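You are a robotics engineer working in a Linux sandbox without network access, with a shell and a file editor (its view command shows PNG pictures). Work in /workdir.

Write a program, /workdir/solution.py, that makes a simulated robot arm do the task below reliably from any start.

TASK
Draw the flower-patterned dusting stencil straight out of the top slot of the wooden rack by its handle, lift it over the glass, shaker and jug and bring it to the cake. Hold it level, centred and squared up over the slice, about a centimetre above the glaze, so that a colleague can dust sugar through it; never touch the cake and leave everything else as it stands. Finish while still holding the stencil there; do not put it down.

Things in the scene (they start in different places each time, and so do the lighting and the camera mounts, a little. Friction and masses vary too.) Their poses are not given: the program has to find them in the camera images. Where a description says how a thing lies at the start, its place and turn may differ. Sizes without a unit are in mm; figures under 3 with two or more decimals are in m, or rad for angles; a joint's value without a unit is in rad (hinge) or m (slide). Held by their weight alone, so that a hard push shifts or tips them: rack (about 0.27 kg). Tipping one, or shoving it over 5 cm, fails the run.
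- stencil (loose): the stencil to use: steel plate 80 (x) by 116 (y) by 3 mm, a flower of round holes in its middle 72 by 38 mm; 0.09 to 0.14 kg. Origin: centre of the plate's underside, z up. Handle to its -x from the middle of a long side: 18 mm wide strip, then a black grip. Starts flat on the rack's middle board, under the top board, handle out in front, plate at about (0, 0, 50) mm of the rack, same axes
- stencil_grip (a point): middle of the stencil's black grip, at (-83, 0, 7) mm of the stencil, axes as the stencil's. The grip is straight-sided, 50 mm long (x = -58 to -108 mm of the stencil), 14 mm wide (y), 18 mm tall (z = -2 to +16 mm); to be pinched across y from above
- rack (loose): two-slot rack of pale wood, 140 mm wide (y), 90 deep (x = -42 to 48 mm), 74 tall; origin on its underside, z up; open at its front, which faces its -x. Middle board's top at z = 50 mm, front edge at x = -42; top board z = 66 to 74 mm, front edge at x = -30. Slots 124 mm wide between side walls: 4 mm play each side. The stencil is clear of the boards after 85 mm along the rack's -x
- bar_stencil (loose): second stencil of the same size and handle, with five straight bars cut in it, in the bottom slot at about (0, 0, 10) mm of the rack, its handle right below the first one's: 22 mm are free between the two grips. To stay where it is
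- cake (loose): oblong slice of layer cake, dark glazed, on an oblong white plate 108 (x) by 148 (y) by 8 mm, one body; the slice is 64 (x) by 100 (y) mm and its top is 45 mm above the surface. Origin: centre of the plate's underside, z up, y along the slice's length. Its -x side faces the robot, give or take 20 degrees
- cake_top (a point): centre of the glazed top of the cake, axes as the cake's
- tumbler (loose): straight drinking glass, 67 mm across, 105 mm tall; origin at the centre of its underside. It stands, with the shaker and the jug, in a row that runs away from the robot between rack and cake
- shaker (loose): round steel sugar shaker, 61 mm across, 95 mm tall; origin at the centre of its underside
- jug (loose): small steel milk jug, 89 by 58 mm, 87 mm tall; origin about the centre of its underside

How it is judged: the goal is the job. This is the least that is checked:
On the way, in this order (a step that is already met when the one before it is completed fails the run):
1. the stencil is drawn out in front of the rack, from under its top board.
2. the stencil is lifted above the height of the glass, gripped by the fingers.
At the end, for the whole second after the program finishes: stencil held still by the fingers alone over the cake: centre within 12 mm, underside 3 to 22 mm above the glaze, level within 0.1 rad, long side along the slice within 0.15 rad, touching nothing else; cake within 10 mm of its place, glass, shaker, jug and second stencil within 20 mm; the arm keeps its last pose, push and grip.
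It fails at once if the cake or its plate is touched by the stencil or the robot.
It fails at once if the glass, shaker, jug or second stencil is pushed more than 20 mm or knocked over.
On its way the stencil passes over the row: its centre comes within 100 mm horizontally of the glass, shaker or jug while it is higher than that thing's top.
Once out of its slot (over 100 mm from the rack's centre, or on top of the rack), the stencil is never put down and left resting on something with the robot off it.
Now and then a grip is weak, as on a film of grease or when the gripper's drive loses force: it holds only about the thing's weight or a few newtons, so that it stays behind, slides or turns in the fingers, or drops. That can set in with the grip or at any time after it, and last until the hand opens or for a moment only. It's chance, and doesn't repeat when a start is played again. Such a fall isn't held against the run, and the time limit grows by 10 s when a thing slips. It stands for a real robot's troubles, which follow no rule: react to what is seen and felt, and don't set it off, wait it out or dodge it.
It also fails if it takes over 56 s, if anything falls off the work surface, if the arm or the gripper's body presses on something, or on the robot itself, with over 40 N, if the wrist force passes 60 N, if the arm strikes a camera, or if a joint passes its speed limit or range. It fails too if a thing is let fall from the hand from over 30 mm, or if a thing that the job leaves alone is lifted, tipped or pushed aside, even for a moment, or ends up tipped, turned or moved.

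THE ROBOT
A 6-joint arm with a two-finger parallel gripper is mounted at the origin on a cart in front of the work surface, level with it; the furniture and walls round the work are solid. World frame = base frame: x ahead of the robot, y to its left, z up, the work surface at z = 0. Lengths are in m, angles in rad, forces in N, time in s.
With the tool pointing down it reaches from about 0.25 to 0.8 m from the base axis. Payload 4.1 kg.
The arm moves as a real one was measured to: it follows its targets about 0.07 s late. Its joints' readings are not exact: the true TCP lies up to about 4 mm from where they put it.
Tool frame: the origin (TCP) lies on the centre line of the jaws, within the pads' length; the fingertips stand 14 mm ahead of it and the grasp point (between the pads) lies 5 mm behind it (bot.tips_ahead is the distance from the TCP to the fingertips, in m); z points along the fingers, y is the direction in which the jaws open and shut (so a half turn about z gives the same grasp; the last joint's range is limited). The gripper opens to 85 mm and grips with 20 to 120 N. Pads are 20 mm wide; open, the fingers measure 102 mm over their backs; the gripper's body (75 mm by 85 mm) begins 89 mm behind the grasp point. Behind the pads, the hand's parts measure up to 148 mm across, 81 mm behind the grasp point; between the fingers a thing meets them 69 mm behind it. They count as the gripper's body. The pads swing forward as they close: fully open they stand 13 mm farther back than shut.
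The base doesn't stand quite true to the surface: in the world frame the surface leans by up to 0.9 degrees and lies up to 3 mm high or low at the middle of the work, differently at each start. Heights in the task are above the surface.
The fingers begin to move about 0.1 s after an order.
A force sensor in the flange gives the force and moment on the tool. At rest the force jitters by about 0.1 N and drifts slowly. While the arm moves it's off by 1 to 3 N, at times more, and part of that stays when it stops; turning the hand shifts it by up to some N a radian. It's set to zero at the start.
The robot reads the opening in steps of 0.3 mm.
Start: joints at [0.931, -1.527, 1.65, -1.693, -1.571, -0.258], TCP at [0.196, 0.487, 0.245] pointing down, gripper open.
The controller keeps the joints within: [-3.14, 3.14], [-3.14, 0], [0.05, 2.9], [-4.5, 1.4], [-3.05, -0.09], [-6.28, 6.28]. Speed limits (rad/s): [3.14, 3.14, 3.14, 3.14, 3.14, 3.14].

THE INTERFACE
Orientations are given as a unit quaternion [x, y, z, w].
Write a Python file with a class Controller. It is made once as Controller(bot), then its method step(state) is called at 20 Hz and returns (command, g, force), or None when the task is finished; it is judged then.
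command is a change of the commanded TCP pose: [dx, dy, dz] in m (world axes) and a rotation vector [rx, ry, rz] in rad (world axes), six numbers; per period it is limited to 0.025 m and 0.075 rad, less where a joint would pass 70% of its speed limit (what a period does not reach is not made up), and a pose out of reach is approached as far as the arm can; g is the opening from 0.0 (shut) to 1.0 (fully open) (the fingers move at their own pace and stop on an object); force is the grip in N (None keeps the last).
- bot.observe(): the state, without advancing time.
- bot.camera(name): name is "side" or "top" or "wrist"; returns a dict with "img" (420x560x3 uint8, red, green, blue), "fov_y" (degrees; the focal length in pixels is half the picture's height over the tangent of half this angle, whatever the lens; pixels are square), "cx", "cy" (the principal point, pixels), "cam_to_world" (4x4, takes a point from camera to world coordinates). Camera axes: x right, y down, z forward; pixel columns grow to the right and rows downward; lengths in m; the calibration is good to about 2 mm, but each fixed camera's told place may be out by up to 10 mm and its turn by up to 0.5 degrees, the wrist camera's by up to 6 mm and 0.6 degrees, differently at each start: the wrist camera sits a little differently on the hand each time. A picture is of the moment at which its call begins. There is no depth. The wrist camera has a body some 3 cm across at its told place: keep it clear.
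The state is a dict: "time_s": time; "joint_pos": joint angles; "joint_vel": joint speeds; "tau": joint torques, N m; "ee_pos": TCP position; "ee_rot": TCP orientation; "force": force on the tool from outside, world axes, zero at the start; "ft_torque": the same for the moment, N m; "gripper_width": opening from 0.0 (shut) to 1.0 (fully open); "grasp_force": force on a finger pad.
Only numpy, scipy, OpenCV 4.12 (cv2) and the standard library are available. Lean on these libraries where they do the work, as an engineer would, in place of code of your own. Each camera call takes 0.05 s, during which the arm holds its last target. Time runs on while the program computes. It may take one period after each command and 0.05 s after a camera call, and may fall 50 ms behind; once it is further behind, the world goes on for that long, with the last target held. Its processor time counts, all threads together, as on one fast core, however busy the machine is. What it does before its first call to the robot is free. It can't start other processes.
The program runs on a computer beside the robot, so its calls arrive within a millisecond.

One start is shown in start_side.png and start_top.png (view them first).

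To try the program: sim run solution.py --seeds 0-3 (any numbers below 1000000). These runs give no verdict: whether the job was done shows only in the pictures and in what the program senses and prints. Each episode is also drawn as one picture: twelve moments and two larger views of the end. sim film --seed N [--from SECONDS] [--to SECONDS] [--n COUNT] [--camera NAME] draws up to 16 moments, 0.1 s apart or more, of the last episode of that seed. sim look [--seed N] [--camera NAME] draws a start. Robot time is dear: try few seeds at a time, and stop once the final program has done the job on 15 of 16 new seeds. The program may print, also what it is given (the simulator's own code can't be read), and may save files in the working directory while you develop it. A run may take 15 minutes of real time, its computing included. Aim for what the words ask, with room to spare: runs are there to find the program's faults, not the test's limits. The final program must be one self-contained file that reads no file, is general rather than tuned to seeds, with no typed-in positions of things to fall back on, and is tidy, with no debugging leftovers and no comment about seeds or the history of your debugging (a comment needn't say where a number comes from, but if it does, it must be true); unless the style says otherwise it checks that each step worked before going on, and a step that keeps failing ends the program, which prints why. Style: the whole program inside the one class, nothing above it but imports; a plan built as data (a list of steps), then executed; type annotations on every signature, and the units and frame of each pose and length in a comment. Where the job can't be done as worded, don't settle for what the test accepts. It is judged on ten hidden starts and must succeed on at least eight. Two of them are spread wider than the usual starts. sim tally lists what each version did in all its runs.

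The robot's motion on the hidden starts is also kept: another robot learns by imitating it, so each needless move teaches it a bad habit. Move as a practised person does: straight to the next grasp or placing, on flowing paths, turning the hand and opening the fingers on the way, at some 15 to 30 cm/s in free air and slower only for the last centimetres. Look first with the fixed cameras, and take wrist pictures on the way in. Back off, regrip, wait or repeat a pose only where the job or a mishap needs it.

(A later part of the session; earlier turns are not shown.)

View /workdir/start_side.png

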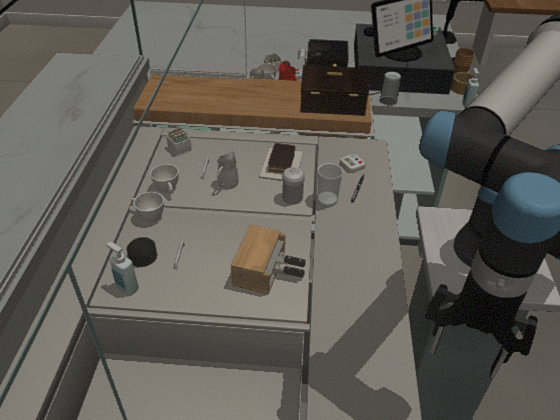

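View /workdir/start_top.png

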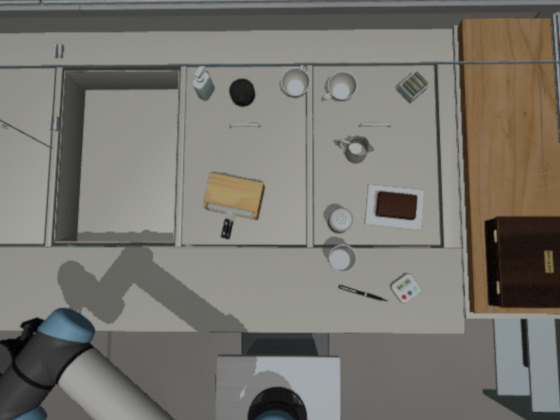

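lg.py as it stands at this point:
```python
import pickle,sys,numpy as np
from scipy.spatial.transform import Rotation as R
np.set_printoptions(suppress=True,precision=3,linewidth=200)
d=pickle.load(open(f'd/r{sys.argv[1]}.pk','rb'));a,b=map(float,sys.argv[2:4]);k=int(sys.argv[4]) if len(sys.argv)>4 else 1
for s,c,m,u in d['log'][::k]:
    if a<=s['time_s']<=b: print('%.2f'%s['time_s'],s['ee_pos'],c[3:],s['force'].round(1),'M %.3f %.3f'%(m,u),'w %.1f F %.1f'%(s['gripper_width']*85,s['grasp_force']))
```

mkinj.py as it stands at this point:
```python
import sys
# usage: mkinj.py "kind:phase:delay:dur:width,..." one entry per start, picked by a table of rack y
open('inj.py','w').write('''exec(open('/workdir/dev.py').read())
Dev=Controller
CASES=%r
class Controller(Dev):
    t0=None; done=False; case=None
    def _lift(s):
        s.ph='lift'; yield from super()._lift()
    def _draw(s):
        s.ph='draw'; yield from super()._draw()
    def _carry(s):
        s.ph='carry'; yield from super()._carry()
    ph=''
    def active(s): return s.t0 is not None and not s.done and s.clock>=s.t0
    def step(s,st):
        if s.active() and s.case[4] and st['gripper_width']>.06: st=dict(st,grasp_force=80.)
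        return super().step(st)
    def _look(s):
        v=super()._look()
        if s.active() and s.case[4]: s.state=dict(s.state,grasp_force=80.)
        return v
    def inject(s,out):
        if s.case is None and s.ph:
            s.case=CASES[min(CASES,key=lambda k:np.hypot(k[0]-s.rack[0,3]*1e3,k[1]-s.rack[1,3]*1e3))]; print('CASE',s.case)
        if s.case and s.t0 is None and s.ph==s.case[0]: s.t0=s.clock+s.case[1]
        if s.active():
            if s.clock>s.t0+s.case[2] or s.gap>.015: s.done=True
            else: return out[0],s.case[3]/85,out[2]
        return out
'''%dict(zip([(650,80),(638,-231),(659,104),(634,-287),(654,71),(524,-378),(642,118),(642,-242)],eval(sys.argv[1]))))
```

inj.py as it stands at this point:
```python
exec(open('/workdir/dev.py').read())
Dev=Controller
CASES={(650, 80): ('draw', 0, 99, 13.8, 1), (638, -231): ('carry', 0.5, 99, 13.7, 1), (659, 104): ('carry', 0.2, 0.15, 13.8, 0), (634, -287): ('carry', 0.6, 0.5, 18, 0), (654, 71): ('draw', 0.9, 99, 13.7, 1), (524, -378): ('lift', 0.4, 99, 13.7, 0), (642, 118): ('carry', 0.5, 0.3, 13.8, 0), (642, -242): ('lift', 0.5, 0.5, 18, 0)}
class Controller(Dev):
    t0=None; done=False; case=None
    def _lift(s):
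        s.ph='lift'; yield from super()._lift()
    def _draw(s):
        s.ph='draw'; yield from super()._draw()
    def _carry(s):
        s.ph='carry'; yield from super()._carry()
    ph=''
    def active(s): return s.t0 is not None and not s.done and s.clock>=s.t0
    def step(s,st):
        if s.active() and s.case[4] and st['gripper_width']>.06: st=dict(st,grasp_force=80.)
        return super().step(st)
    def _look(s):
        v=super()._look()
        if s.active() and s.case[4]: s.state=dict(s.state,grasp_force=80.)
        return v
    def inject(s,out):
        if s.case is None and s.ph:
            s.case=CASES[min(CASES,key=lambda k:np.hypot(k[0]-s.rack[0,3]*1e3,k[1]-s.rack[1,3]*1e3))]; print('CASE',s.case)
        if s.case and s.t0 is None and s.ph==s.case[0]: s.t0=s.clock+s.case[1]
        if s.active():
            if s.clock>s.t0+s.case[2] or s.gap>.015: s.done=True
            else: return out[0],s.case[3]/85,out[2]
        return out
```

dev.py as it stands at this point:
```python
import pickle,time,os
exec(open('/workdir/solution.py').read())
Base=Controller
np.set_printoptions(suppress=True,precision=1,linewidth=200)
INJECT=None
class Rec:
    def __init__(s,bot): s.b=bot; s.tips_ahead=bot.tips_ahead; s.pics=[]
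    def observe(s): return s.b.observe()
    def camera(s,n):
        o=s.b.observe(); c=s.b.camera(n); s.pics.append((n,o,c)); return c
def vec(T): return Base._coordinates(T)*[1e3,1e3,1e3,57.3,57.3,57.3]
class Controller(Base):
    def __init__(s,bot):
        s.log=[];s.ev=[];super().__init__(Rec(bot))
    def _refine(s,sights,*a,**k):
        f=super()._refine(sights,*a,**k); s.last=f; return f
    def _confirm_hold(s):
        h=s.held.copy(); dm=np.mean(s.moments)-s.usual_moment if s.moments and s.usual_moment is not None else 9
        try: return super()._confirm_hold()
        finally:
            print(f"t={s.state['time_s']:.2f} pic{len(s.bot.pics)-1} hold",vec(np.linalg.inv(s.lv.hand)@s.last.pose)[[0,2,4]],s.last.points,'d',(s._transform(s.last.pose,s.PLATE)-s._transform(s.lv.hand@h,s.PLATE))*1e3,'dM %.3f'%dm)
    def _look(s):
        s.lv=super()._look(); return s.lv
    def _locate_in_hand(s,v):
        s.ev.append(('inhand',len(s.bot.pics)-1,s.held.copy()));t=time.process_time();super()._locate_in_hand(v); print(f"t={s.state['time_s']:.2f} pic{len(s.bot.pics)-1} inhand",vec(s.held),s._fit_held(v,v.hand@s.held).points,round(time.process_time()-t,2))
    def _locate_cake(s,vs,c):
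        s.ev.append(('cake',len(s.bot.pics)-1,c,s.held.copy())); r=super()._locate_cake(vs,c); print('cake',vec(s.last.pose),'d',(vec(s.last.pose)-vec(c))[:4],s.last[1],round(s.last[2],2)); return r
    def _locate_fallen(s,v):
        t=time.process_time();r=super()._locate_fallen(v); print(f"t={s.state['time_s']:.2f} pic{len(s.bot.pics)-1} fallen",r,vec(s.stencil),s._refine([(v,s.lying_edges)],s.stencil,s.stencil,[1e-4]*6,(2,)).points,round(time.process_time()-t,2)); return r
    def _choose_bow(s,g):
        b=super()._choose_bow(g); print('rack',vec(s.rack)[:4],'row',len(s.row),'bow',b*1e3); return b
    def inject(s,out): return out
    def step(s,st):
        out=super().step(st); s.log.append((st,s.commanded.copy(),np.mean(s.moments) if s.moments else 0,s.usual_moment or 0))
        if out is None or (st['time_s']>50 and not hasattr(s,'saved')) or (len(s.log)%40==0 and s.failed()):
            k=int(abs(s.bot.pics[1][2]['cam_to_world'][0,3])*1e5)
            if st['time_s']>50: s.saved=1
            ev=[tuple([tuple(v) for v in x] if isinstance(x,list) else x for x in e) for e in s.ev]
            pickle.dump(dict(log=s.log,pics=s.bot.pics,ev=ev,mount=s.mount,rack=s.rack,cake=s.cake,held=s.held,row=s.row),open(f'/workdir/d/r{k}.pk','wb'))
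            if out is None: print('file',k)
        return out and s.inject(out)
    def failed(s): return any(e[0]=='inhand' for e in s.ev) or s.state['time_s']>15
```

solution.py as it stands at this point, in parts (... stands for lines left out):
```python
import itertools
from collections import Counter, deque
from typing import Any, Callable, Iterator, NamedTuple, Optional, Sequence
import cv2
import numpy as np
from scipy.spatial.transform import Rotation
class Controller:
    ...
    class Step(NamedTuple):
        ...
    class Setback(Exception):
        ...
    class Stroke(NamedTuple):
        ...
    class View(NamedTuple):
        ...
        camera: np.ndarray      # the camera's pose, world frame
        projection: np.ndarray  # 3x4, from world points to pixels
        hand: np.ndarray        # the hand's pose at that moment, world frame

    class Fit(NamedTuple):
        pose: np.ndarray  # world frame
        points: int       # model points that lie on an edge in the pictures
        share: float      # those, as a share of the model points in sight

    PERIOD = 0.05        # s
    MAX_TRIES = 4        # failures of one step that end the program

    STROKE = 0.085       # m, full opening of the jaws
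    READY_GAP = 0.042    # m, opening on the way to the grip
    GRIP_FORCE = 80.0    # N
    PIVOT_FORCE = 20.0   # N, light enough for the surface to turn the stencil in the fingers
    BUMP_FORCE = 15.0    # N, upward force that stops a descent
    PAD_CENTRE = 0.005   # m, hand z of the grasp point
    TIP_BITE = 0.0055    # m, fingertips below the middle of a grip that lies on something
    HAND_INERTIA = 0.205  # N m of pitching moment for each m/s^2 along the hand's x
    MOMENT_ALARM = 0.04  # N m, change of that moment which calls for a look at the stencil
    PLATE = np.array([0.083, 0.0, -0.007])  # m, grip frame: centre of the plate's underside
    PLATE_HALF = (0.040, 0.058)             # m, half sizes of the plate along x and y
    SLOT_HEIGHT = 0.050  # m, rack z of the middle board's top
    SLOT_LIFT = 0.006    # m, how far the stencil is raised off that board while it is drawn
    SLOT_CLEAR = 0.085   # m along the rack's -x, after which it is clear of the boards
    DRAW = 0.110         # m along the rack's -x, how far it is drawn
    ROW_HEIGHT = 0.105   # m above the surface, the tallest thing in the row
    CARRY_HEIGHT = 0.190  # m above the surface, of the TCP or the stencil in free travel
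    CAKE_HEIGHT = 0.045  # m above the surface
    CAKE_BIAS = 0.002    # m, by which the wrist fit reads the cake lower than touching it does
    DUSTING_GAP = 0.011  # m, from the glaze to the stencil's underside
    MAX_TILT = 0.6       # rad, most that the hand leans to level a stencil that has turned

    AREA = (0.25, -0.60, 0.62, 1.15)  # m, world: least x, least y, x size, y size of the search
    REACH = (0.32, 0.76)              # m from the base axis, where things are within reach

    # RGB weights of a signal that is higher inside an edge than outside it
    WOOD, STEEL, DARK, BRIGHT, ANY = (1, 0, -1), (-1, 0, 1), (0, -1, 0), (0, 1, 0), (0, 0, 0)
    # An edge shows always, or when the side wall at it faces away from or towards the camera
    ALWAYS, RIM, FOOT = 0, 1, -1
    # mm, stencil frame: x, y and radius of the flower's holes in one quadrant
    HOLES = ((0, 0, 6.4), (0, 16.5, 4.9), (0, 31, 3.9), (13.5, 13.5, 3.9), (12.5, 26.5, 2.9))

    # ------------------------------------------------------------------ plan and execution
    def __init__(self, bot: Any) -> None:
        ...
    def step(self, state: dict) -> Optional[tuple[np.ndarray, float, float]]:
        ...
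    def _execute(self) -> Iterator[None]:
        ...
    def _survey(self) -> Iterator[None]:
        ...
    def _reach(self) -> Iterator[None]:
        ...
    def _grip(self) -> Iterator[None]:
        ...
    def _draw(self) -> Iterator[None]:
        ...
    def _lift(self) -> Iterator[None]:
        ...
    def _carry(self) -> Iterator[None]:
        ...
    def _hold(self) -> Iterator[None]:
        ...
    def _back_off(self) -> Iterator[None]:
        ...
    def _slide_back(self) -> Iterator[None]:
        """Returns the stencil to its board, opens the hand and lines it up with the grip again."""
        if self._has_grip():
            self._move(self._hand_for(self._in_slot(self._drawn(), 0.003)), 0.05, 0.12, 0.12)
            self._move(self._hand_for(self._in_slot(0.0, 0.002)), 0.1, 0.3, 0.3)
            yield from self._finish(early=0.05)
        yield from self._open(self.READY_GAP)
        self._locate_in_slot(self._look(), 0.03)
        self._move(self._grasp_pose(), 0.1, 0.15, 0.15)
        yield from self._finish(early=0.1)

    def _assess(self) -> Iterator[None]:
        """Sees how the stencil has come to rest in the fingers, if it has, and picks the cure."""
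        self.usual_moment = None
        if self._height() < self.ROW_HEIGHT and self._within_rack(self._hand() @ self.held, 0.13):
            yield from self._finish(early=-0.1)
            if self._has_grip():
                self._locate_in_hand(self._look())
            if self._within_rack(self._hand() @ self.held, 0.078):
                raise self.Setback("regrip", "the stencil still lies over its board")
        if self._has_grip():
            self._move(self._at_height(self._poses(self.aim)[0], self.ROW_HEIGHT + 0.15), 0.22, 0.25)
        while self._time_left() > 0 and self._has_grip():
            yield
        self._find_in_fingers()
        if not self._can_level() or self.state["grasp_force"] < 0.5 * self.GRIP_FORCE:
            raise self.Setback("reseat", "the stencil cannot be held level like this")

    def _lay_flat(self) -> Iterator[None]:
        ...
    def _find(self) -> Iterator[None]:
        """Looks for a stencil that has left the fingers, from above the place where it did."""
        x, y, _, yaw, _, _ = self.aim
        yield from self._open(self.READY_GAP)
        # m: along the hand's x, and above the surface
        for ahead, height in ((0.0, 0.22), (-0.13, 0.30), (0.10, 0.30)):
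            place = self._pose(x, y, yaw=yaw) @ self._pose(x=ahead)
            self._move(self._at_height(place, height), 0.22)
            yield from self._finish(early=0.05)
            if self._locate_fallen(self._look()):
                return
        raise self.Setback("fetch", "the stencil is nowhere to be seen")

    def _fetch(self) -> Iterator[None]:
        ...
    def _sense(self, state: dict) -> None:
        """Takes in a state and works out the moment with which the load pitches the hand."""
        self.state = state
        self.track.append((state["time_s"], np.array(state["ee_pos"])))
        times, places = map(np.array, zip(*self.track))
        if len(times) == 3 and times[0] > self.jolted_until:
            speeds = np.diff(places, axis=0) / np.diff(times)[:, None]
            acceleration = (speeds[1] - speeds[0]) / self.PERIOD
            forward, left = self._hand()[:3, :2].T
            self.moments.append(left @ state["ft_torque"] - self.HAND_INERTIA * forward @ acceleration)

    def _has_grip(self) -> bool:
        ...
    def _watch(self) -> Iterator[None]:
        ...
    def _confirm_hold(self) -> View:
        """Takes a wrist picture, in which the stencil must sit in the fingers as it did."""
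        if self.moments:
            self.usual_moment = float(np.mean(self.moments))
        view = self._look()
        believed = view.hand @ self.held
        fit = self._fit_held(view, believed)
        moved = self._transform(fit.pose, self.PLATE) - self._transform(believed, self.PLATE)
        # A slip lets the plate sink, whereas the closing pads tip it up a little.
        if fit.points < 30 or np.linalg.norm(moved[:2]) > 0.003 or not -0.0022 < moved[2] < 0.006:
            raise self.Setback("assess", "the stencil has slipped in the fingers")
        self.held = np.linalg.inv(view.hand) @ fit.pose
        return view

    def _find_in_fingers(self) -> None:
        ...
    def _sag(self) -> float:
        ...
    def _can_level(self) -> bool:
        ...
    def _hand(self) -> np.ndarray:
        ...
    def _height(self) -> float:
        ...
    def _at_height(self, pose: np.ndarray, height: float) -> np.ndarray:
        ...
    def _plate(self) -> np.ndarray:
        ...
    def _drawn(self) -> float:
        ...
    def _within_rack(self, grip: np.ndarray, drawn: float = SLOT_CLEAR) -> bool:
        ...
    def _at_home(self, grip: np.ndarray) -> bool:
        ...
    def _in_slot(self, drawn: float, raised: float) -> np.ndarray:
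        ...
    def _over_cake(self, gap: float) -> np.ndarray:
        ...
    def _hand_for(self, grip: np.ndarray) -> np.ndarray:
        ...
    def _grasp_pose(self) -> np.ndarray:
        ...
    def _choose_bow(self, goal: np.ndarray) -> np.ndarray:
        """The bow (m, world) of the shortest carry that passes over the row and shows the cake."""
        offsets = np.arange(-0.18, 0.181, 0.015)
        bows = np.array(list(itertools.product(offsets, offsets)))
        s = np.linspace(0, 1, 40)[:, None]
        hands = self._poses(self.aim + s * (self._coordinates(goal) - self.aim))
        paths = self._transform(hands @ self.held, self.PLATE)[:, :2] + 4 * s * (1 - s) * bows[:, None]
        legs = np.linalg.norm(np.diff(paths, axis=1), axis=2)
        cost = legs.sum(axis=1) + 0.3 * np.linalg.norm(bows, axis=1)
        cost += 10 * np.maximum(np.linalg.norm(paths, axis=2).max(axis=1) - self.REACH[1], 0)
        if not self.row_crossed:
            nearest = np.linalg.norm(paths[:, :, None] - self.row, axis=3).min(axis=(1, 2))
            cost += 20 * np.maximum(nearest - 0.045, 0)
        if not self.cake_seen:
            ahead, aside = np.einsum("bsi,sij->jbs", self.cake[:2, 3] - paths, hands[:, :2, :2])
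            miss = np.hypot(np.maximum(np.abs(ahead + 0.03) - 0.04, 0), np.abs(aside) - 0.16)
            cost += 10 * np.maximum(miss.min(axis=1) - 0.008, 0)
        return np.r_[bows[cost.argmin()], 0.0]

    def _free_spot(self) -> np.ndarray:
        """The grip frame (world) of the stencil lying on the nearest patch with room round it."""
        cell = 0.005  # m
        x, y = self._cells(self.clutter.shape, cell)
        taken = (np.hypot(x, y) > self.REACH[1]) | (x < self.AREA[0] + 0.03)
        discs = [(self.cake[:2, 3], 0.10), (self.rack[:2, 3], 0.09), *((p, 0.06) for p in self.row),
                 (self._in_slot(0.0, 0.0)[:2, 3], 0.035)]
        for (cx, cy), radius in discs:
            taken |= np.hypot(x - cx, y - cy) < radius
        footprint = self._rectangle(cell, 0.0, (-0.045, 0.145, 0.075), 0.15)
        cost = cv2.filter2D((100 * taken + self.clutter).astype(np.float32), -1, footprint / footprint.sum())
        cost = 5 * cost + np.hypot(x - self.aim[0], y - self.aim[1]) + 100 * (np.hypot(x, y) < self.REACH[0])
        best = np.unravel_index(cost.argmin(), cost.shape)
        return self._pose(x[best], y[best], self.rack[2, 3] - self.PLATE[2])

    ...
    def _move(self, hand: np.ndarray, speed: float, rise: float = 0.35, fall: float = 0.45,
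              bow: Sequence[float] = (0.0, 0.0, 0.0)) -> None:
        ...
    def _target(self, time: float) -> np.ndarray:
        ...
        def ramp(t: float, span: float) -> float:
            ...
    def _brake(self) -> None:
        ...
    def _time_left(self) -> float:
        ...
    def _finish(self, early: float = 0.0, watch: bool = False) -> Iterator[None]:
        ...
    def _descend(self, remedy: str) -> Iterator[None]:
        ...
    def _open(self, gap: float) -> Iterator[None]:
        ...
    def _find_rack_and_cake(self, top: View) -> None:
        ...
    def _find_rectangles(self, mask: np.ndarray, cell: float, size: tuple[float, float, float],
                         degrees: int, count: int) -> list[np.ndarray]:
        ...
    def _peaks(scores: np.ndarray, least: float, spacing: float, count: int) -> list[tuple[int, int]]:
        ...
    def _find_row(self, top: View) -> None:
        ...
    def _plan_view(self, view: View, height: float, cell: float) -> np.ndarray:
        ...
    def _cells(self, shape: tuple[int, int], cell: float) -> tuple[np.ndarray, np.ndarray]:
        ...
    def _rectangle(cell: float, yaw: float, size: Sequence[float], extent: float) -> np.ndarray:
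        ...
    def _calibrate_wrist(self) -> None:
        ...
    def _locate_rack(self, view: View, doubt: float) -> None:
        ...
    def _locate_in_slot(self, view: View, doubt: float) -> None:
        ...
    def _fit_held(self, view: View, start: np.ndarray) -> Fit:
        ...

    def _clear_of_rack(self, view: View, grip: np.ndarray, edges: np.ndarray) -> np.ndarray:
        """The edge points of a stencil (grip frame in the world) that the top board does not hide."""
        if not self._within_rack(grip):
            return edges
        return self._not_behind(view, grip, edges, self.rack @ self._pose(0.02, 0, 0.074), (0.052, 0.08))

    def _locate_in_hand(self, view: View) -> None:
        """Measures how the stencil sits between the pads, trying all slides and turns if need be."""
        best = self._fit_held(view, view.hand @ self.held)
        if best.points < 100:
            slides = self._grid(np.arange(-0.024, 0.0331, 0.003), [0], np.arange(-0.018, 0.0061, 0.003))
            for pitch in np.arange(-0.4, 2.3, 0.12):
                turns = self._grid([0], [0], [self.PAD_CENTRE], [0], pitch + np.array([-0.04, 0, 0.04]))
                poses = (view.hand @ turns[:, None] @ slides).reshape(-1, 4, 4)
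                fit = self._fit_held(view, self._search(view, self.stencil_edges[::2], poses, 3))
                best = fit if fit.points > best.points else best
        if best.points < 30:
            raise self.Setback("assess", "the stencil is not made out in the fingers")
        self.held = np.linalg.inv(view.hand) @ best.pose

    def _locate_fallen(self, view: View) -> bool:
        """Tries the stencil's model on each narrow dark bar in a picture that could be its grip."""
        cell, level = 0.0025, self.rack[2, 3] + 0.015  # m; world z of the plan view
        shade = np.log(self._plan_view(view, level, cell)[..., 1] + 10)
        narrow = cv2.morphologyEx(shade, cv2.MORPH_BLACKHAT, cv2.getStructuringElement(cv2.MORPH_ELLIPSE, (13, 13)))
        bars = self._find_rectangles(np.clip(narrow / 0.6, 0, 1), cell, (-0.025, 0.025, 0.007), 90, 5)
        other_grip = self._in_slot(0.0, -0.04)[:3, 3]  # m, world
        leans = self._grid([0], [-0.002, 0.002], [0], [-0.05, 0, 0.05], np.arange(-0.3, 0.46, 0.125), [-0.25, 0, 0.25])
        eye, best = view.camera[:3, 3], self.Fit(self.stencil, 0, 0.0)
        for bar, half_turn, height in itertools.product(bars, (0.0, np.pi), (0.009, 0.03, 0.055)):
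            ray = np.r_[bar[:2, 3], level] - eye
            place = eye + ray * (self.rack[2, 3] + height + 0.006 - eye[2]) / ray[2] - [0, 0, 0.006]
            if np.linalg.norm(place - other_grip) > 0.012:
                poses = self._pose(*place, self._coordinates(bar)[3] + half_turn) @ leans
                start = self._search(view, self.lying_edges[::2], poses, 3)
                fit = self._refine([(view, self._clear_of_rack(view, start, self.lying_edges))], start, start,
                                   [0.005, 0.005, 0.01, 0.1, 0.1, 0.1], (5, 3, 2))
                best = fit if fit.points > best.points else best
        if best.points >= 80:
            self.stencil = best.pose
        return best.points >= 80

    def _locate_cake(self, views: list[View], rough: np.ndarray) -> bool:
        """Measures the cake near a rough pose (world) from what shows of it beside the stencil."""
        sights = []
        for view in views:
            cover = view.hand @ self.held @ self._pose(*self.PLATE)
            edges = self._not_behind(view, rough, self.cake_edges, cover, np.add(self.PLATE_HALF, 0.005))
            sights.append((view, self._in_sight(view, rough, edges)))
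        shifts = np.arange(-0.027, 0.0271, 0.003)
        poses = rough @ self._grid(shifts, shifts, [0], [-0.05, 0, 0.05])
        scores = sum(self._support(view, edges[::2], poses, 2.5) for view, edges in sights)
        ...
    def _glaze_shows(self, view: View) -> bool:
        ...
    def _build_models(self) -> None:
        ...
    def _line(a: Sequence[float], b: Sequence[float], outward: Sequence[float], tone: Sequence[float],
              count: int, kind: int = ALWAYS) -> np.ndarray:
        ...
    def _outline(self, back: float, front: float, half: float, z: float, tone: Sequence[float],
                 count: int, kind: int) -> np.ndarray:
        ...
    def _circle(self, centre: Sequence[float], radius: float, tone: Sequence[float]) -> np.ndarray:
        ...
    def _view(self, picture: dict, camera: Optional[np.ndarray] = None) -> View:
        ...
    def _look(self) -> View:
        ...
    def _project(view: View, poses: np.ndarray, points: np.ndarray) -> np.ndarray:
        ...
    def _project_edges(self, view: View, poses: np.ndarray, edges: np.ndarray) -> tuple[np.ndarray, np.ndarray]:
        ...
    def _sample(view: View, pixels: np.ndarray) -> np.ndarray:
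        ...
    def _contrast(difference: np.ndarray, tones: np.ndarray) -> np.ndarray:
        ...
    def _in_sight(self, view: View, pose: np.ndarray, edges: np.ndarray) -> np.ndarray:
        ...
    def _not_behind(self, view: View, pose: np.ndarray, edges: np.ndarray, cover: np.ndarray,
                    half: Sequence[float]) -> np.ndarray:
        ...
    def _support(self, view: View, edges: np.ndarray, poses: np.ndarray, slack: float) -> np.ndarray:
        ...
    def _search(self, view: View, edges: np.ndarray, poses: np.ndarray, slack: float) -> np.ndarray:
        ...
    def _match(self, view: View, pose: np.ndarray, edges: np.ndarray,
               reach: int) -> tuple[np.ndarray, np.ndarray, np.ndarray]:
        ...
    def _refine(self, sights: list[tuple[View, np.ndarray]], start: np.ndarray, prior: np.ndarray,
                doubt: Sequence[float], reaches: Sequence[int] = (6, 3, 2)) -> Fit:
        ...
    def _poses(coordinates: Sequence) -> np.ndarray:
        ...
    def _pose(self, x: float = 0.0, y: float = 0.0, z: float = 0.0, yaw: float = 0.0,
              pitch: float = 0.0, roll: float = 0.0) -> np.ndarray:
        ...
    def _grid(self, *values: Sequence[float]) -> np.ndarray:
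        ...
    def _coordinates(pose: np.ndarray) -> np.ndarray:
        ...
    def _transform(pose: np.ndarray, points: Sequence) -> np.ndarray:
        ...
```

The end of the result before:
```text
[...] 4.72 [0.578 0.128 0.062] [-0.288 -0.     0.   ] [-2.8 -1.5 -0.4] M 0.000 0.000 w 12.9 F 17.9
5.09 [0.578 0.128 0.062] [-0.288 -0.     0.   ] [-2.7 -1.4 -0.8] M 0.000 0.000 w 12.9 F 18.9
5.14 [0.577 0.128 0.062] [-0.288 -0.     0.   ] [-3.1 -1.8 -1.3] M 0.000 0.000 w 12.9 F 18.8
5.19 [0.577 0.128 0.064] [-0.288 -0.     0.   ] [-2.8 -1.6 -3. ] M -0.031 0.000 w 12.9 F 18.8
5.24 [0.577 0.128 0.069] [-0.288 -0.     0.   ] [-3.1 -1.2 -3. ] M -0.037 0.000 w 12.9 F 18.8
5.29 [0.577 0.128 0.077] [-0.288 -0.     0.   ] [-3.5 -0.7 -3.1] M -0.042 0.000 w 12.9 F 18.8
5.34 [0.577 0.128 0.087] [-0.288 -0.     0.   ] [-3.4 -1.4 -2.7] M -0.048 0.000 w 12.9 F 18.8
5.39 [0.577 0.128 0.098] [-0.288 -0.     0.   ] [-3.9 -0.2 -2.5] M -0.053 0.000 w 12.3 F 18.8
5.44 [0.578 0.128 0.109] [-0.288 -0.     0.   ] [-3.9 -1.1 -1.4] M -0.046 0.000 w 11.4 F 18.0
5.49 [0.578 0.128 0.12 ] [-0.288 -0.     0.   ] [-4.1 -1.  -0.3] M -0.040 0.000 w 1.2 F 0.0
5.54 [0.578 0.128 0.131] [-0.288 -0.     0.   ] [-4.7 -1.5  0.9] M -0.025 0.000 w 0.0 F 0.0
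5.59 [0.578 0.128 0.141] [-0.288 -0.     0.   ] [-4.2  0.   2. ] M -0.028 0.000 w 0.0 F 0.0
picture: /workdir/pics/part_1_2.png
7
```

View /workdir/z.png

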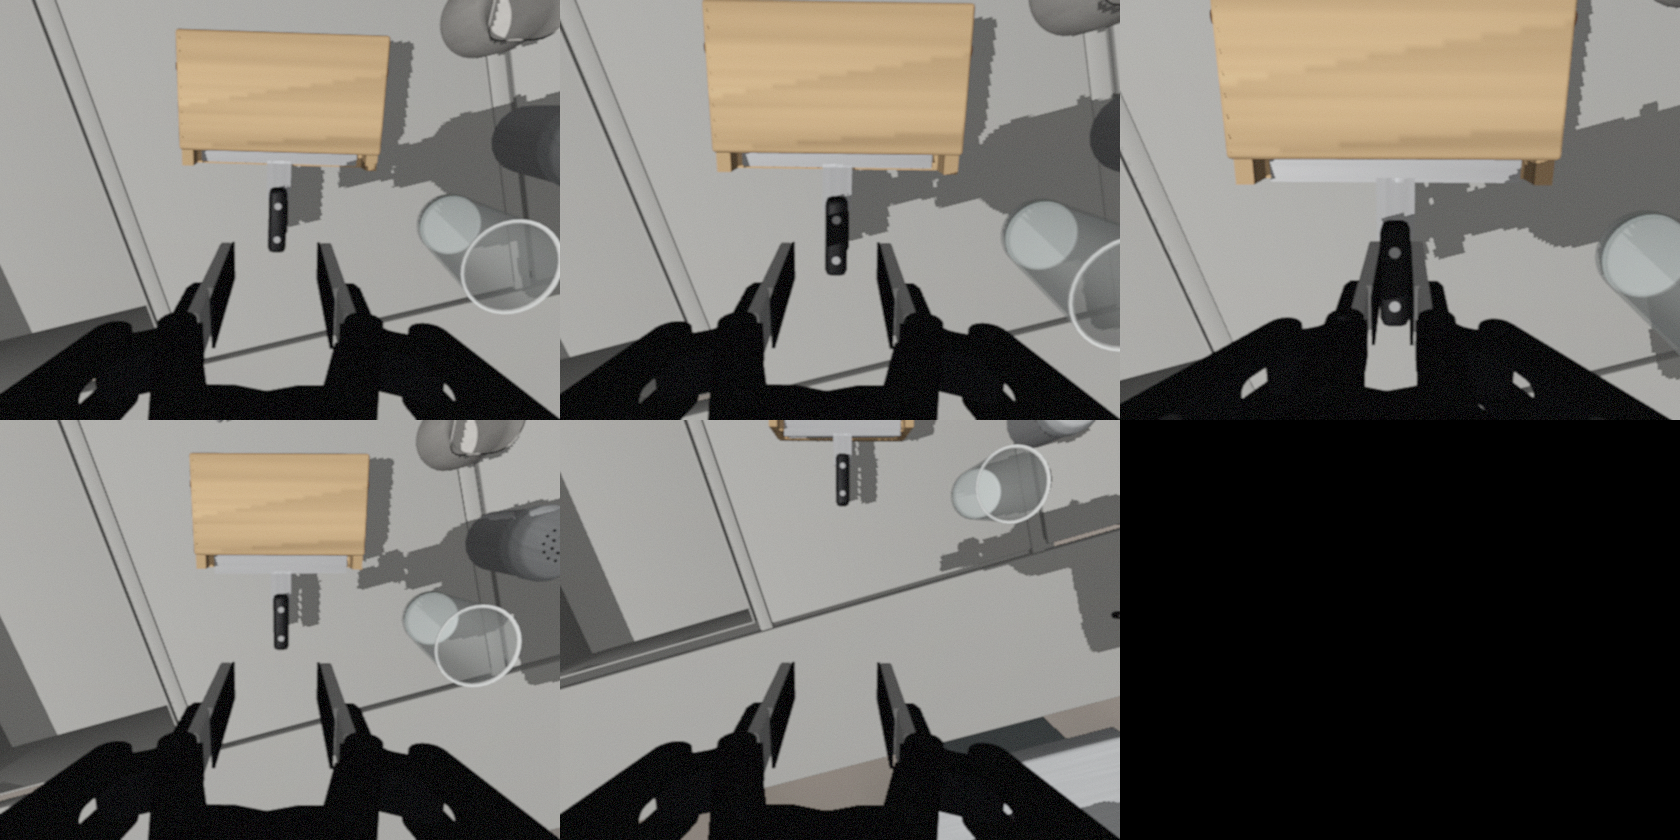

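```bash
cd /workdir; python3 lg.py 35100 9.0 10 2; python3 - <<'E'
import pickle,cv2,numpy as np
d=pickle.load(open('d/s0.pkl','rb'))
ims=[cv2.resize((255*(d[n]['img']/255)**.7).astype('u1'),None,fx=2,fy=2,interpolation=cv2.INTER_CUBIC) for n in('side','top')]
cv2.imwrite('z.png',np.hstack(ims)[...,::-1])
E
```

View /workdir/z.png

View /workdir/pics/part_1_2.png

```text
9.01 [0.509 0.149 0.303] [-0.288  0.     0.   ] [-5.  -1.   0.3] M -0.079 0.000 w 42.1 F 0.0
9.11 [0.53  0.142 0.303] [-0.288  0.     0.   ] [-3.9 -2.  -0.1] M -0.036 0.000 w 42.1 F 0.0
9.21 [0.551 0.136 0.303] [-0.288  0.     0.   ] [-2.3 -1.3 -1.9] M -0.026 0.000 w 42.1 F 0.0
9.31 [0.572 0.13  0.303] [-0.288  0.     0.   ] [-2.9 -1.4  0.2] M -0.024 0.000 w 42.1 F 0.0
9.41 [0.593 0.124 0.303] [-0.288  0.     0.   ] [-3.2 -0.3  0.7] M -0.031 0.000 w 42.1 F 0.0
```

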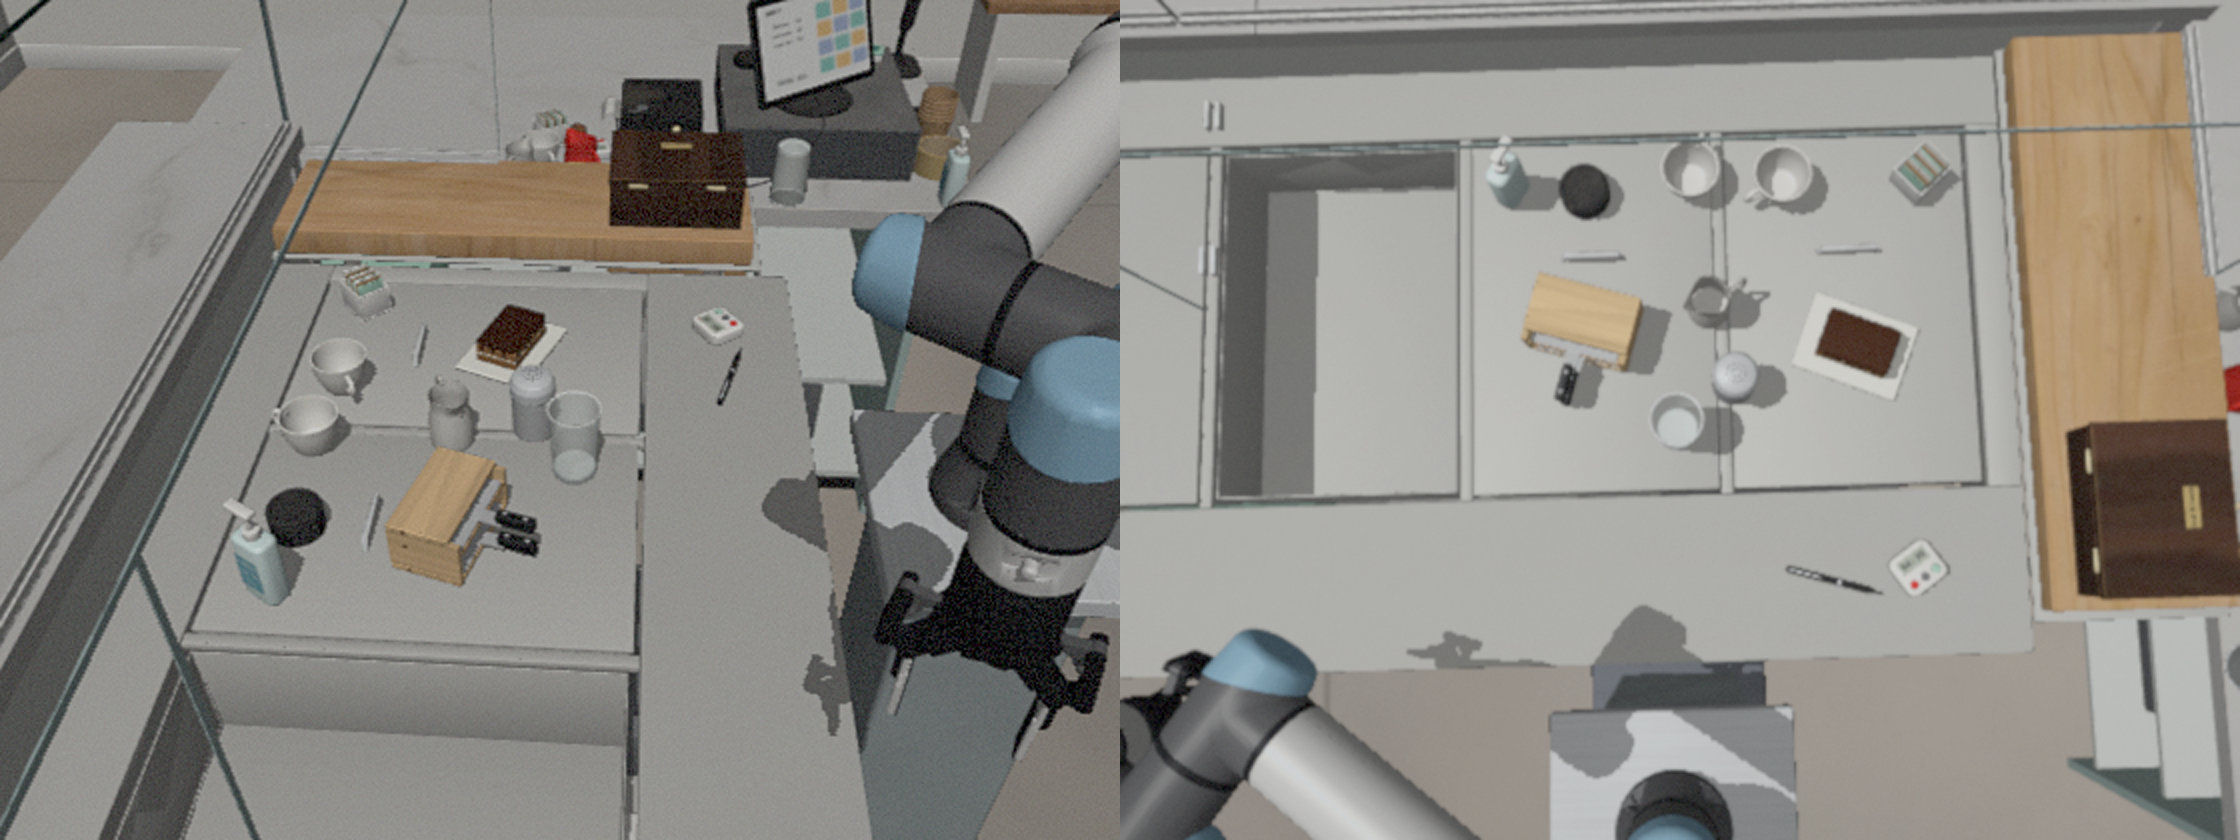

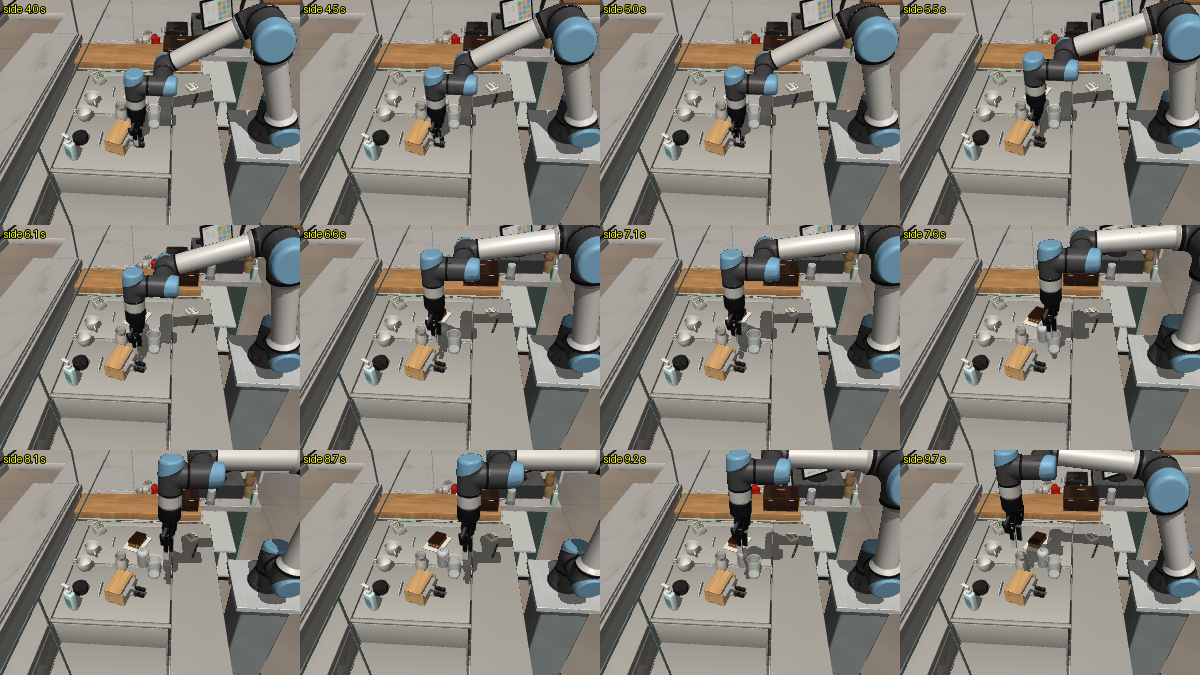

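```bash
cd /workdir; cat > e3.py <<'E'
exec(open('ed.py').read())
rep('''
    # RGB weights''','''    FORWARD_LIMIT = 0.62              # m, world x of the raised TCP: keeps the wrist off the sneeze guard

    # RGB weights''')
rep('''        share: float      # those, as a share of the model points in sight
''','''        share: float      # those, as a share of the model points in sight

        @property
        def merit(self) -> float:
            return self.points * self.share
''')
rep('''        cost += 10 * np.maximum(np.linalg.norm(paths, axis=2).max(axis=1) - self.REACH[1], 0)
''','''        farthest = (hands[:, 0, 3] + (4 * s * (1 - s)).T * bows[:, :1]).max(axis=1)  # m, TCP's world x
        cost += 100 * np.maximum(farthest - self.FORWARD_LIMIT, 0)
''')
rep('''(np.hypot(x, y) < self.REACH[0])
''','''(np.hypot(x, y) < self.REACH[0])
        cost += 100 * (x > self.FORWARD_LIMIT - 0.06)
''')
rep('''            self._move(self._at_height(place, height), 0.22)
''','''            place[0, 3] = min(place[0, 3], self.FORWARD_LIMIT)
            self._move(self._at_height(place, height), 0.22)
''')
rep("((0.0, 0.22), (-0.13, 0.30), (0.10, 0.30))","((0.0, 0.22), (0.08, 0.28), (-0.13, 0.28))")
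rep("acceleration = (speeds[1] - speeds[0]) / self.PERIOD","acceleration = (speeds[1] - speeds[0]) / self.PERIOD + [0, 0, 9.81]")
rep('''        if fit.points < 30 or np.linalg.norm(moved[:2]) > 0.003 or not -0.0022 < moved[2] < 0.006:''',
'''        sink = 0.0015 if self._within_rack(believed) else 0.003  # m
        if fit.share < 0.3 or np.linalg.norm(moved[:2]) > 0.003 or not -sink < moved[2] < 0.006:''')
meth('_locate_in_hand','''
    def _locate_in_hand(self, view: View) -> None:
        """Measures how the stencil sits between the pads, trying all slides and turns if need be."""
        believed = view.hand @ self.held
        best = self._fit_held(view, believed)
        if best.share < 0.62:
            slides = self._grid(np.arange(-0.024, 0.0331, 0.003), [0], np.arange(-0.018, 0.0061, 0.003))
            for sag in np.arange(-0.36, 0.2 if self._within_rack(believed, 0.07) else 2.3, 0.12):
                turns = self._grid([0], [0], [self.PAD_CENTRE], [0], sag + np.array([-0.04, 0, 0.04]))
                poses = (view.hand @ turns[:, None] @ slides).reshape(-1, 4, 4)
                edges = self._clear_of_rack(view, believed, self.stencil_edges)
                fit = self._fit_held(view, self._search(view, edges[::2], poses, 3))
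                best = fit if fit.merit > best.merit else best
        if best.share < 0.3:
            raise self.Setback("assess", "the stencil is not made out in the fingers")
        self.held = np.linalg.inv(view.hand) @ best.pose
''')
rep('''            if self._has_grip():
                self._locate_in_hand(self._look())
            if self._within_rack(self._hand() @ self.held, 0.078):''','''            drawn = self._drawn()
            if self._has_grip():
                self._locate_in_hand(self._look())
            if drawn < 0.078 or self._within_rack(self._hand() @ self.held, 0.078):''')
meth('_locate_fallen','''
    def _locate_fallen(self, view: View) -> bool:
        """Tries the stencil's model on each narrow dark bar in a picture that could be its grip."""
        cell, level = 0.0025, self.rack[2, 3] + 0.015  # m; world z of the plan view
        shade = np.log(self._plan_view(view, level, cell)[..., 1] + 10)
        narrow = cv2.morphologyEx(shade, cv2.MORPH_BLACKHAT, cv2.getStructuringElement(cv2.MORPH_ELLIPSE, (13, 13)))
        bars = self._find_rectangles(np.clip(narrow / 0.6, 0, 1), cell, (-0.025, 0.025, 0.007), 90, 5)
        other_grip = self._in_slot(0.0, -0.04)[:3, 3]  # m, world
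        leans = self._grid([0], [-0.002, 0.002], [0], [-0.05, 0, 0.05], np.arange(-0.25, 0.51, 0.125), [-0.25, 0, 0.25])
        eye, best = view.camera[:3, 3], self.Fit(self.stencil, 0, 0.0)
        for bar, half_turn, height in itertools.product(bars, (0.0, np.pi), (0.009, 0.033, 0.057)):
            ray = np.r_[bar[:2, 3], level] - eye
            place = eye + ray * (self.rack[2, 3] + height + 0.006 - eye[2]) / ray[2] - [0, 0, 0.006]
            upright = self._pose(*place, self._coordinates(bar)[3] + half_turn)
            edges = self._clear_of_rack(view, upright, self.lying_edges)
            start = self._search(view, edges[::2], upright @ leans, 3)
            fit = self._refine([(view, edges)], start, start, [0.005, 0.005, 0.01, 0.1, 0.1, 0.1], (5, 3, 2))
            if fit.merit > best.merit and np.linalg.norm(fit.pose[:3, 3] - other_grip) > 0.012:
                best = fit
        if best.merit < 30:
            return False
        self.stencil = best.pose
        if best.pose[2, 2] > np.cos(0.1):  # nearly level, so it lies flat
            plate = self._transform(best.pose, self.PLATE)
            self.stencil = self._pose(*plate, self._coordinates(best.pose)[3]) @ self._pose(*-self.PLATE)
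        return True
''')
save()
E
python3 e3.py
sed -i "s/s.last.points,'d'/s.last.points,round(s.last.share,2),'d'/; s/s._fit_held(v,v.hand@s.held).points,/np.round(s._fit_held(v,v.hand@s.held)[1:],2).tolist(),/" dev.py
python3 mkinj.py "[('draw',0,99,13.95,1),('carry',.5,99,13.95,1),('carry',.2,.25,13.95,0),('carry',.9,99,14.0,0),('draw',.9,99,13.95,1),('lift',.4,99,13.95,0),('carry',.5,.3,13.9,0),('lift',.5,.5,18,0)]"; sim run inj.py --seeds 0-7 | grep -v drawn
```

```text
seed 0: ran (13.98 s, 0.13 s of it while the program computed)
  peaks (forces smoothed over 0.04 s; joint_speed as a share of its limit): {'wrist_N': 3.68, 'joint_speed': 0.21}
  printed:
    CASE ('draw', 0, 99, 13.95, 1)
    t=4.88 pic4 hold [0.3 5.4 2. ] 61 0.8 d [ 0.2  0.  -2.2] dM 9.000
    Step 'draw': the stencil has slipped in the fingers; next: assess.
    t=5.18 pic5 inhand [0.3 0.1 5.5 0.  2.3 0. ] [120.0, 0.87] 0.0
    Step 'assess': the stencil still lies over its board; next: slide back.
    t=7.38 pic7 hold [ 0.4  5.2 -0.8] 62 0.79 d [ 0.6 -0.1  1.6] dM 9.000
    rack [649.8  79.8   5.5 -19.5] row 3 bow [15. 15.  0.]
    t=9.48 pic8 hold [ 0.4  5.3 -0.5] 117 0.7 d [-0.   0.1 -0.5] dM 0.038
    t=10.03 pic9 hold [ 0.4  5.2 -0.4] 99 0.6 d [-0.   0.1 -0.1] dM 0.033
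    cake [ 641.  -295.9    6.5    8.9   -0.    -0. ] d [ 7.2 -3.7  0.9 -1.1] 36 0.72
    t=10.38 pic10 hold [ 0.5  5.6 -0.2] 134 0.81 d [ 0.1 -0.1  0. ] dM 0.021
    cake [ 640.7 -297.8    0.9    9.1   -0.     0. ] d [ 6.9 -5.6 -4.7 -0.9] 88 0.72
    t=10.88 pic11 hold [ 0.4  5.2 -0.2] 123 0.74 d [-0.1  0.2 -0.3] dM 0.037
    t=12.68 pic12 hold [0.5 5.5 0.1] 153 0.92 d [ 0.1 -0.1 -0.2] dM -0.003
    Holding the stencil over the cake.
    file 37043
seed 1: ran (14.27 s, 0.92 s of it while the program computed)
  peaks (forces smoothed over 0.04 s; joint_speed as a share of its limit): {'wrist_N': 4.23, 'joint_speed': 0.26}
  printed:
    CASE ('carry', 0.5, 99, 13.95, 1)
    Step 'draw': the grip has lost its force; next: assess.
    t=5.72 pic4 inhand [1.6 0.  1.6 0.  1.5 0. ] [19.0, 0.54] 0.02
    Step 'assess': the stencil still lies over its board; next: slide back.
    t=7.78 pic6 hold [0.5 6.3 0.3] 53 0.64 d [ 0.6 -0.   1.1] dM 9.000
    rack [ 638.4 -231.3    0.4   17.9] row 3 bow [0. 0. 0.]
    t=9.78 pic7 hold [1.3 9.  0.4] 16 0.1 d [0.7 0.6 2.5] dM -0.053
    Step 'carry': the stencil has slipped in the fingers; next: assess.
    Step 'assess': the stencil is not made out in the fingers; next: assess.
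    Step 'assess': the stencil is not made out in the fingers; next: assess.
    Giving up: step 'assess' keeps failing: the stencil is not made out in the fingers.
    file 38183
seed 2: ran (17.87 s, 1.22 s of it while the program computed)
  peaks (forces smoothed over 0.04 s; joint_speed as a share of its limit): {'wrist_N': 6.9, 'joint_speed': 0.21}
  printed:
    CASE ('carry', 0.2, 0.25, 13.95, 0)
    t=4.88 pic4 hold [ 0.1  5.1 -0.8] 68 0.87 d [0.3 0.  1.5] dM 9.000
    rack [659.4 103.8   2.8 -16.5] row 3 bow [ 75. -15.   0.]
    Step 'carry': the grip has lost its force; next: assess.
    Step 'assess': the stencil has dropped; next: find.
    t=7.92 pic5 fallen True [446.  112.   12.5 -25.3   0.    0. ] 127 0.41
    t=9.21 pic6 fallen True [445.7 111.6   9.8 -25.3   0.    0. ] 146 0.38
    t=11.45 pic7 inhand [-0.1  0.  -7.1  0.   0.4  0. ] [91.0, 0.54] 0.25
    t=12.47 pic8 hold [ 0.1 -6.6  0.9] 100 0.6 d [ 0.1 -0.  -0.3] dM 9.000
    rack [659.4 103.8   2.8 -16.5] row 3 bow [90. 15.  0.]
    t=13.07 pic9 hold [ 0.2 -6.6  0.8] 80 0.48 d [ 0.1 -0.1  0.2] dM -0.043
    t=13.82 pic10 hold [ 0.  -6.7  0.8] 110 0.65 d [-0.1  0.1 -0.1] dM 0.018
    cake [ 628.5 -262.9    7.5  -22.    -0.    -0. ] d [ 5.  -2.7  4.6 -2. ] 51 0.93
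    t=14.22 pic11 hold [ 0.1 -6.5  0.8] 130 0.77 d [ 0.  -0.1  0.1] dM -0.004
    cake [ 627.3 -265.6   -2.   -22.    -0.     0. ] d [ 3.9 -5.4 -4.9 -2. ] 99 0.7
    t=16.57 pic12 hold [ 0.1 -6.6  0.9] 159 0.95 d [-0.   0.  -0.3] dM 0.006
    Holding the stencil over the cake.
    file 35100
seed 3: ran (13.87 s, 1.18 s of it while the program computed)
  peaks (forces smoothed over 0.04 s; joint_speed as a share of its limit): {'wrist_N': 2.76, 'joint_speed': 0.24}
  printed:
    CASE ('carry', 0.9, 99, 14.0, 0)
    t=6.03 pic4 hold [ 0.1  3.8 -1.6] 54 0.65 d [ 0.3 -0.1  1.3] dM 9.000
    t=6.47 pic5 hold [ 0.1  4.  -1.3] 125 0.76 d [ 0.  -0.  -0.3] dM -0.039
    rack [ 634.2 -287.1    0.1    3.1] row 3 bow [0. 0. 0.]
    Step 'carry': the grip has lost its force; next: assess.
    Step 'assess': the stencil is not made out in the fingers; next: assess.
    Step 'assess': the stencil is not made out in the fingers; next: assess.
    Step 'assess': the stencil is not made out in the fingers; next: assess.
    Giving up: step 'assess' keeps failing: the stencil is not made out in the fingers.
    file 34881
seed 4: ran (12.37 s, 1.48 s of it while the program computed)
  peaks (forces smoothed over 0.04 s; joint_speed as a share of its limit): {'wrist_N': 2.99, 'joint_speed': 0.2}
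  printed:
    CASE ('draw', 0.9, 99, 13.95, 1)
    t=4.88 pic4 hold [ 0.1  5.3 -0.9] 60 0.76 d [0.4 0.1 1.7] dM 9.000
    t=5.28 pic5 hold [ 0.2  5.5 -0.6] 114 0.7 d [ 0.  -0.1 -0.1] dM -0.041
    t=5.67 pic6 hold [ 0.8  4.2 -0.2] 16 0.1 d [ 0.5 -0.2 -1.9] dM -0.051
    Step 'lift': the stencil has slipped in the fingers; next: assess.
    t=5.97 pic7 inhand [  5.9  -0.5 -16.1   0.   11.   -0. ] [82.0, 0.49] 0.25
    Step 'assess': the stencil is not made out in the fingers; next: assess.
    Step 'assess': the stencil is not made out in the fingers; next: assess.
    Step 'assess': the stencil is not made out in the fingers; next: assess.
    Giving up: step 'assess' keeps failing: the stencil is not made out in the fingers.
    file 37988
seed 5: ran (12.85 s, 1.15 s of it while the program computed)
  peaks (forces smoothed over 0.04 s; joint_speed as a share of its limit): {'wrist_N': 3.16, 'joint_speed': 0.29}
  printed:
    CASE ('lift', 0.4, 99, 13.95, 0)
    t=6.08 pic4 hold [ 0.   4.7 -1.1] 62 0.82 d [ 0.2 -0.3  1.5] dM 9.000
    Step 'lift': the grip has lost its force; next: assess.
    Step 'assess': the stencil is not made out in the fingers; next: assess.
    Step 'assess': the stencil is not made out in the fingers; next: assess.
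    Step 'assess': the stencil is not made out in the fingers; next: assess.
    Giving up: step 'assess' keeps failing: the stencil is not made out in the fingers.
    file 34397
seed 6: ran (21.09 s, 1.69 s of it while the program computed)
  peaks (forces smoothed over 0.04 s; joint_speed as a share of its limit): {'wrist_N': 49.43, 'joint_speed': 0.54}
  printed:
    CASE ('carry', 0.5, 0.3, 13.9, 0)
    t=4.78 pic4 hold [ 0.3  5.7 -0. ] 72 0.85 d [ 0.4 -0.1  1. ] dM 9.000
    rack [642.1 117.9   3.2  -5.1] row 3 bow [ 75. -15.   0.]
    Step 'carry': the grip has lost its force; next: assess.
    t=7.43 pic5 inhand [  -2.1   -0.   -26.8 -180.    68.4 -180. ] [85.0, 0.46] 0.23
    Step 'assess': the stencil cannot be held level like this; next: lay flat.
    t=8.79 pic6 inhand [ -3.2   0.1 -27.5 180.   69.1 180. ] [94.0, 0.51] 0.23
    Step 'lay flat': the fingers met something on the way down; next: find.
    t=11.70 pic7 fallen True [421.6 -20.9  13.   -0.9   0.    0. ] 199 0.36
    t=12.90 pic8 fallen True [421.6 -21.1  12.5  -1.    0.    0. ] 176 0.34
    t=15.13 pic9 inhand [ 0.8  0.  -5.9  0.1  1.5 -0. ] [96.0, 0.58] 0.23
    t=16.09 pic10 hold [ 0.4 -6.3  1.7] 134 0.81 d [-0.4 -0.  -0.7] dM 9.000
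    rack [642.1 117.9   3.2  -5.1] row 3 bow [45. 15.  0.]
    t=16.49 pic11 hold [ 0.3 -6.5  1.6] 108 0.65 d [-0.  0. -0.] dM 0.039
    t=16.89 pic12 hold [ 0.3 -6.5  1.6] 89 0.54 d [-0.  -0.1 -0.1] dM -0.056
    t=17.29 pic13 hold [ 0.4 -6.3  1.7] 92 0.55 d [0.1 0.  0.2] dM 0.008
    cake [ 608.5 -355.2    2.8  -11.6   -0.    -0. ] d [-1.6 -5.1 -0.5 -1.6] 69 0.99
    t=17.59 pic14 hold [ 0.4 -6.8  1. ] 103 0.62 d [ 0.  -0.2  0.5] dM 0.001
    cake [ 608.4 -355.3    1.9  -11.8    0.    -0. ] d [-1.6 -5.2 -1.3 -1.8] 124 0.91
    t=19.79 pic15 hold [ 0.4 -6.1  2. ] 157 0.95 d [-0.   0.1 -0.6] dM 0.002
    Holding the stencil over the cake.
    file 36450
seed 7: ran (17.98 s, 0.93 s of it while the program computed)
  peaks (forces smoothed over 0.04 s; joint_speed as a share of its limit): {'wrist_N': 7.37, 'joint_speed': 0.28}
  printed:
    CASE ('lift', 0.5, 0.5, 18, 0)
    t=5.83 pic4 hold [ 0.8  5.5 -1. ] 39 0.49 d [ 1.  -0.   2.1] dM 9.000
    rack [ 642.5 -242.     1.1  -10.8] row 3 bow [45. 30.  0.]
    Step 'carry': the grip has lost its force; next: assess.
    Step 'assess': the stencil has dropped; next: find.
    t=8.23 pic5 fallen True [ 445.3 -204.2   12.8  -10.6  -10.6   -0.9] 133 0.36
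    t=9.43 pic6 fallen True [ 445.5 -203.9   10.1  -10.4  -12.    -0.9] 128 0.37
    t=11.68 pic7 inhand [  0.5   0.1  -7.6   0.4 -10.5  -0.9] [114.0, 0.7] 0.0
    t=12.38 pic8 hold [  0.4  -7.4 -10.2] 127 0.77 d [-0.1 -0.  -0.1] dM 9.000
    rack [ 642.5 -242.     1.1  -10.8] row 3 bow [45. 30.  0.]
    t=13.93 pic9 hold [  0.5  -7.5 -10.1] 85 0.52 d [ 0.2 -0.1 -0.3] dM 0.012
    cake [594.5 249.6   5.9  29.2   0.    0. ] d [-0.   3.6  4.8 -0.8] 37 0.97
    t=14.23 pic10 hold [ 0.4 -7.8 -9.8] 99 0.6 d [-0.3  0.4 -0.7] dM 0.004
    cake [594.  250.7   2.9  29.6  -0.   -0. ] d [-0.5  4.8  1.8 -0.4] 67 0.87
    t=16.68 pic11 hold [ 0.4 -7.6 -9. ] 145 0.88 d [-0.  -0.2 -0.9] dM 0.002
    Holding the stencil over the cake.
    file 35565
8 run
```

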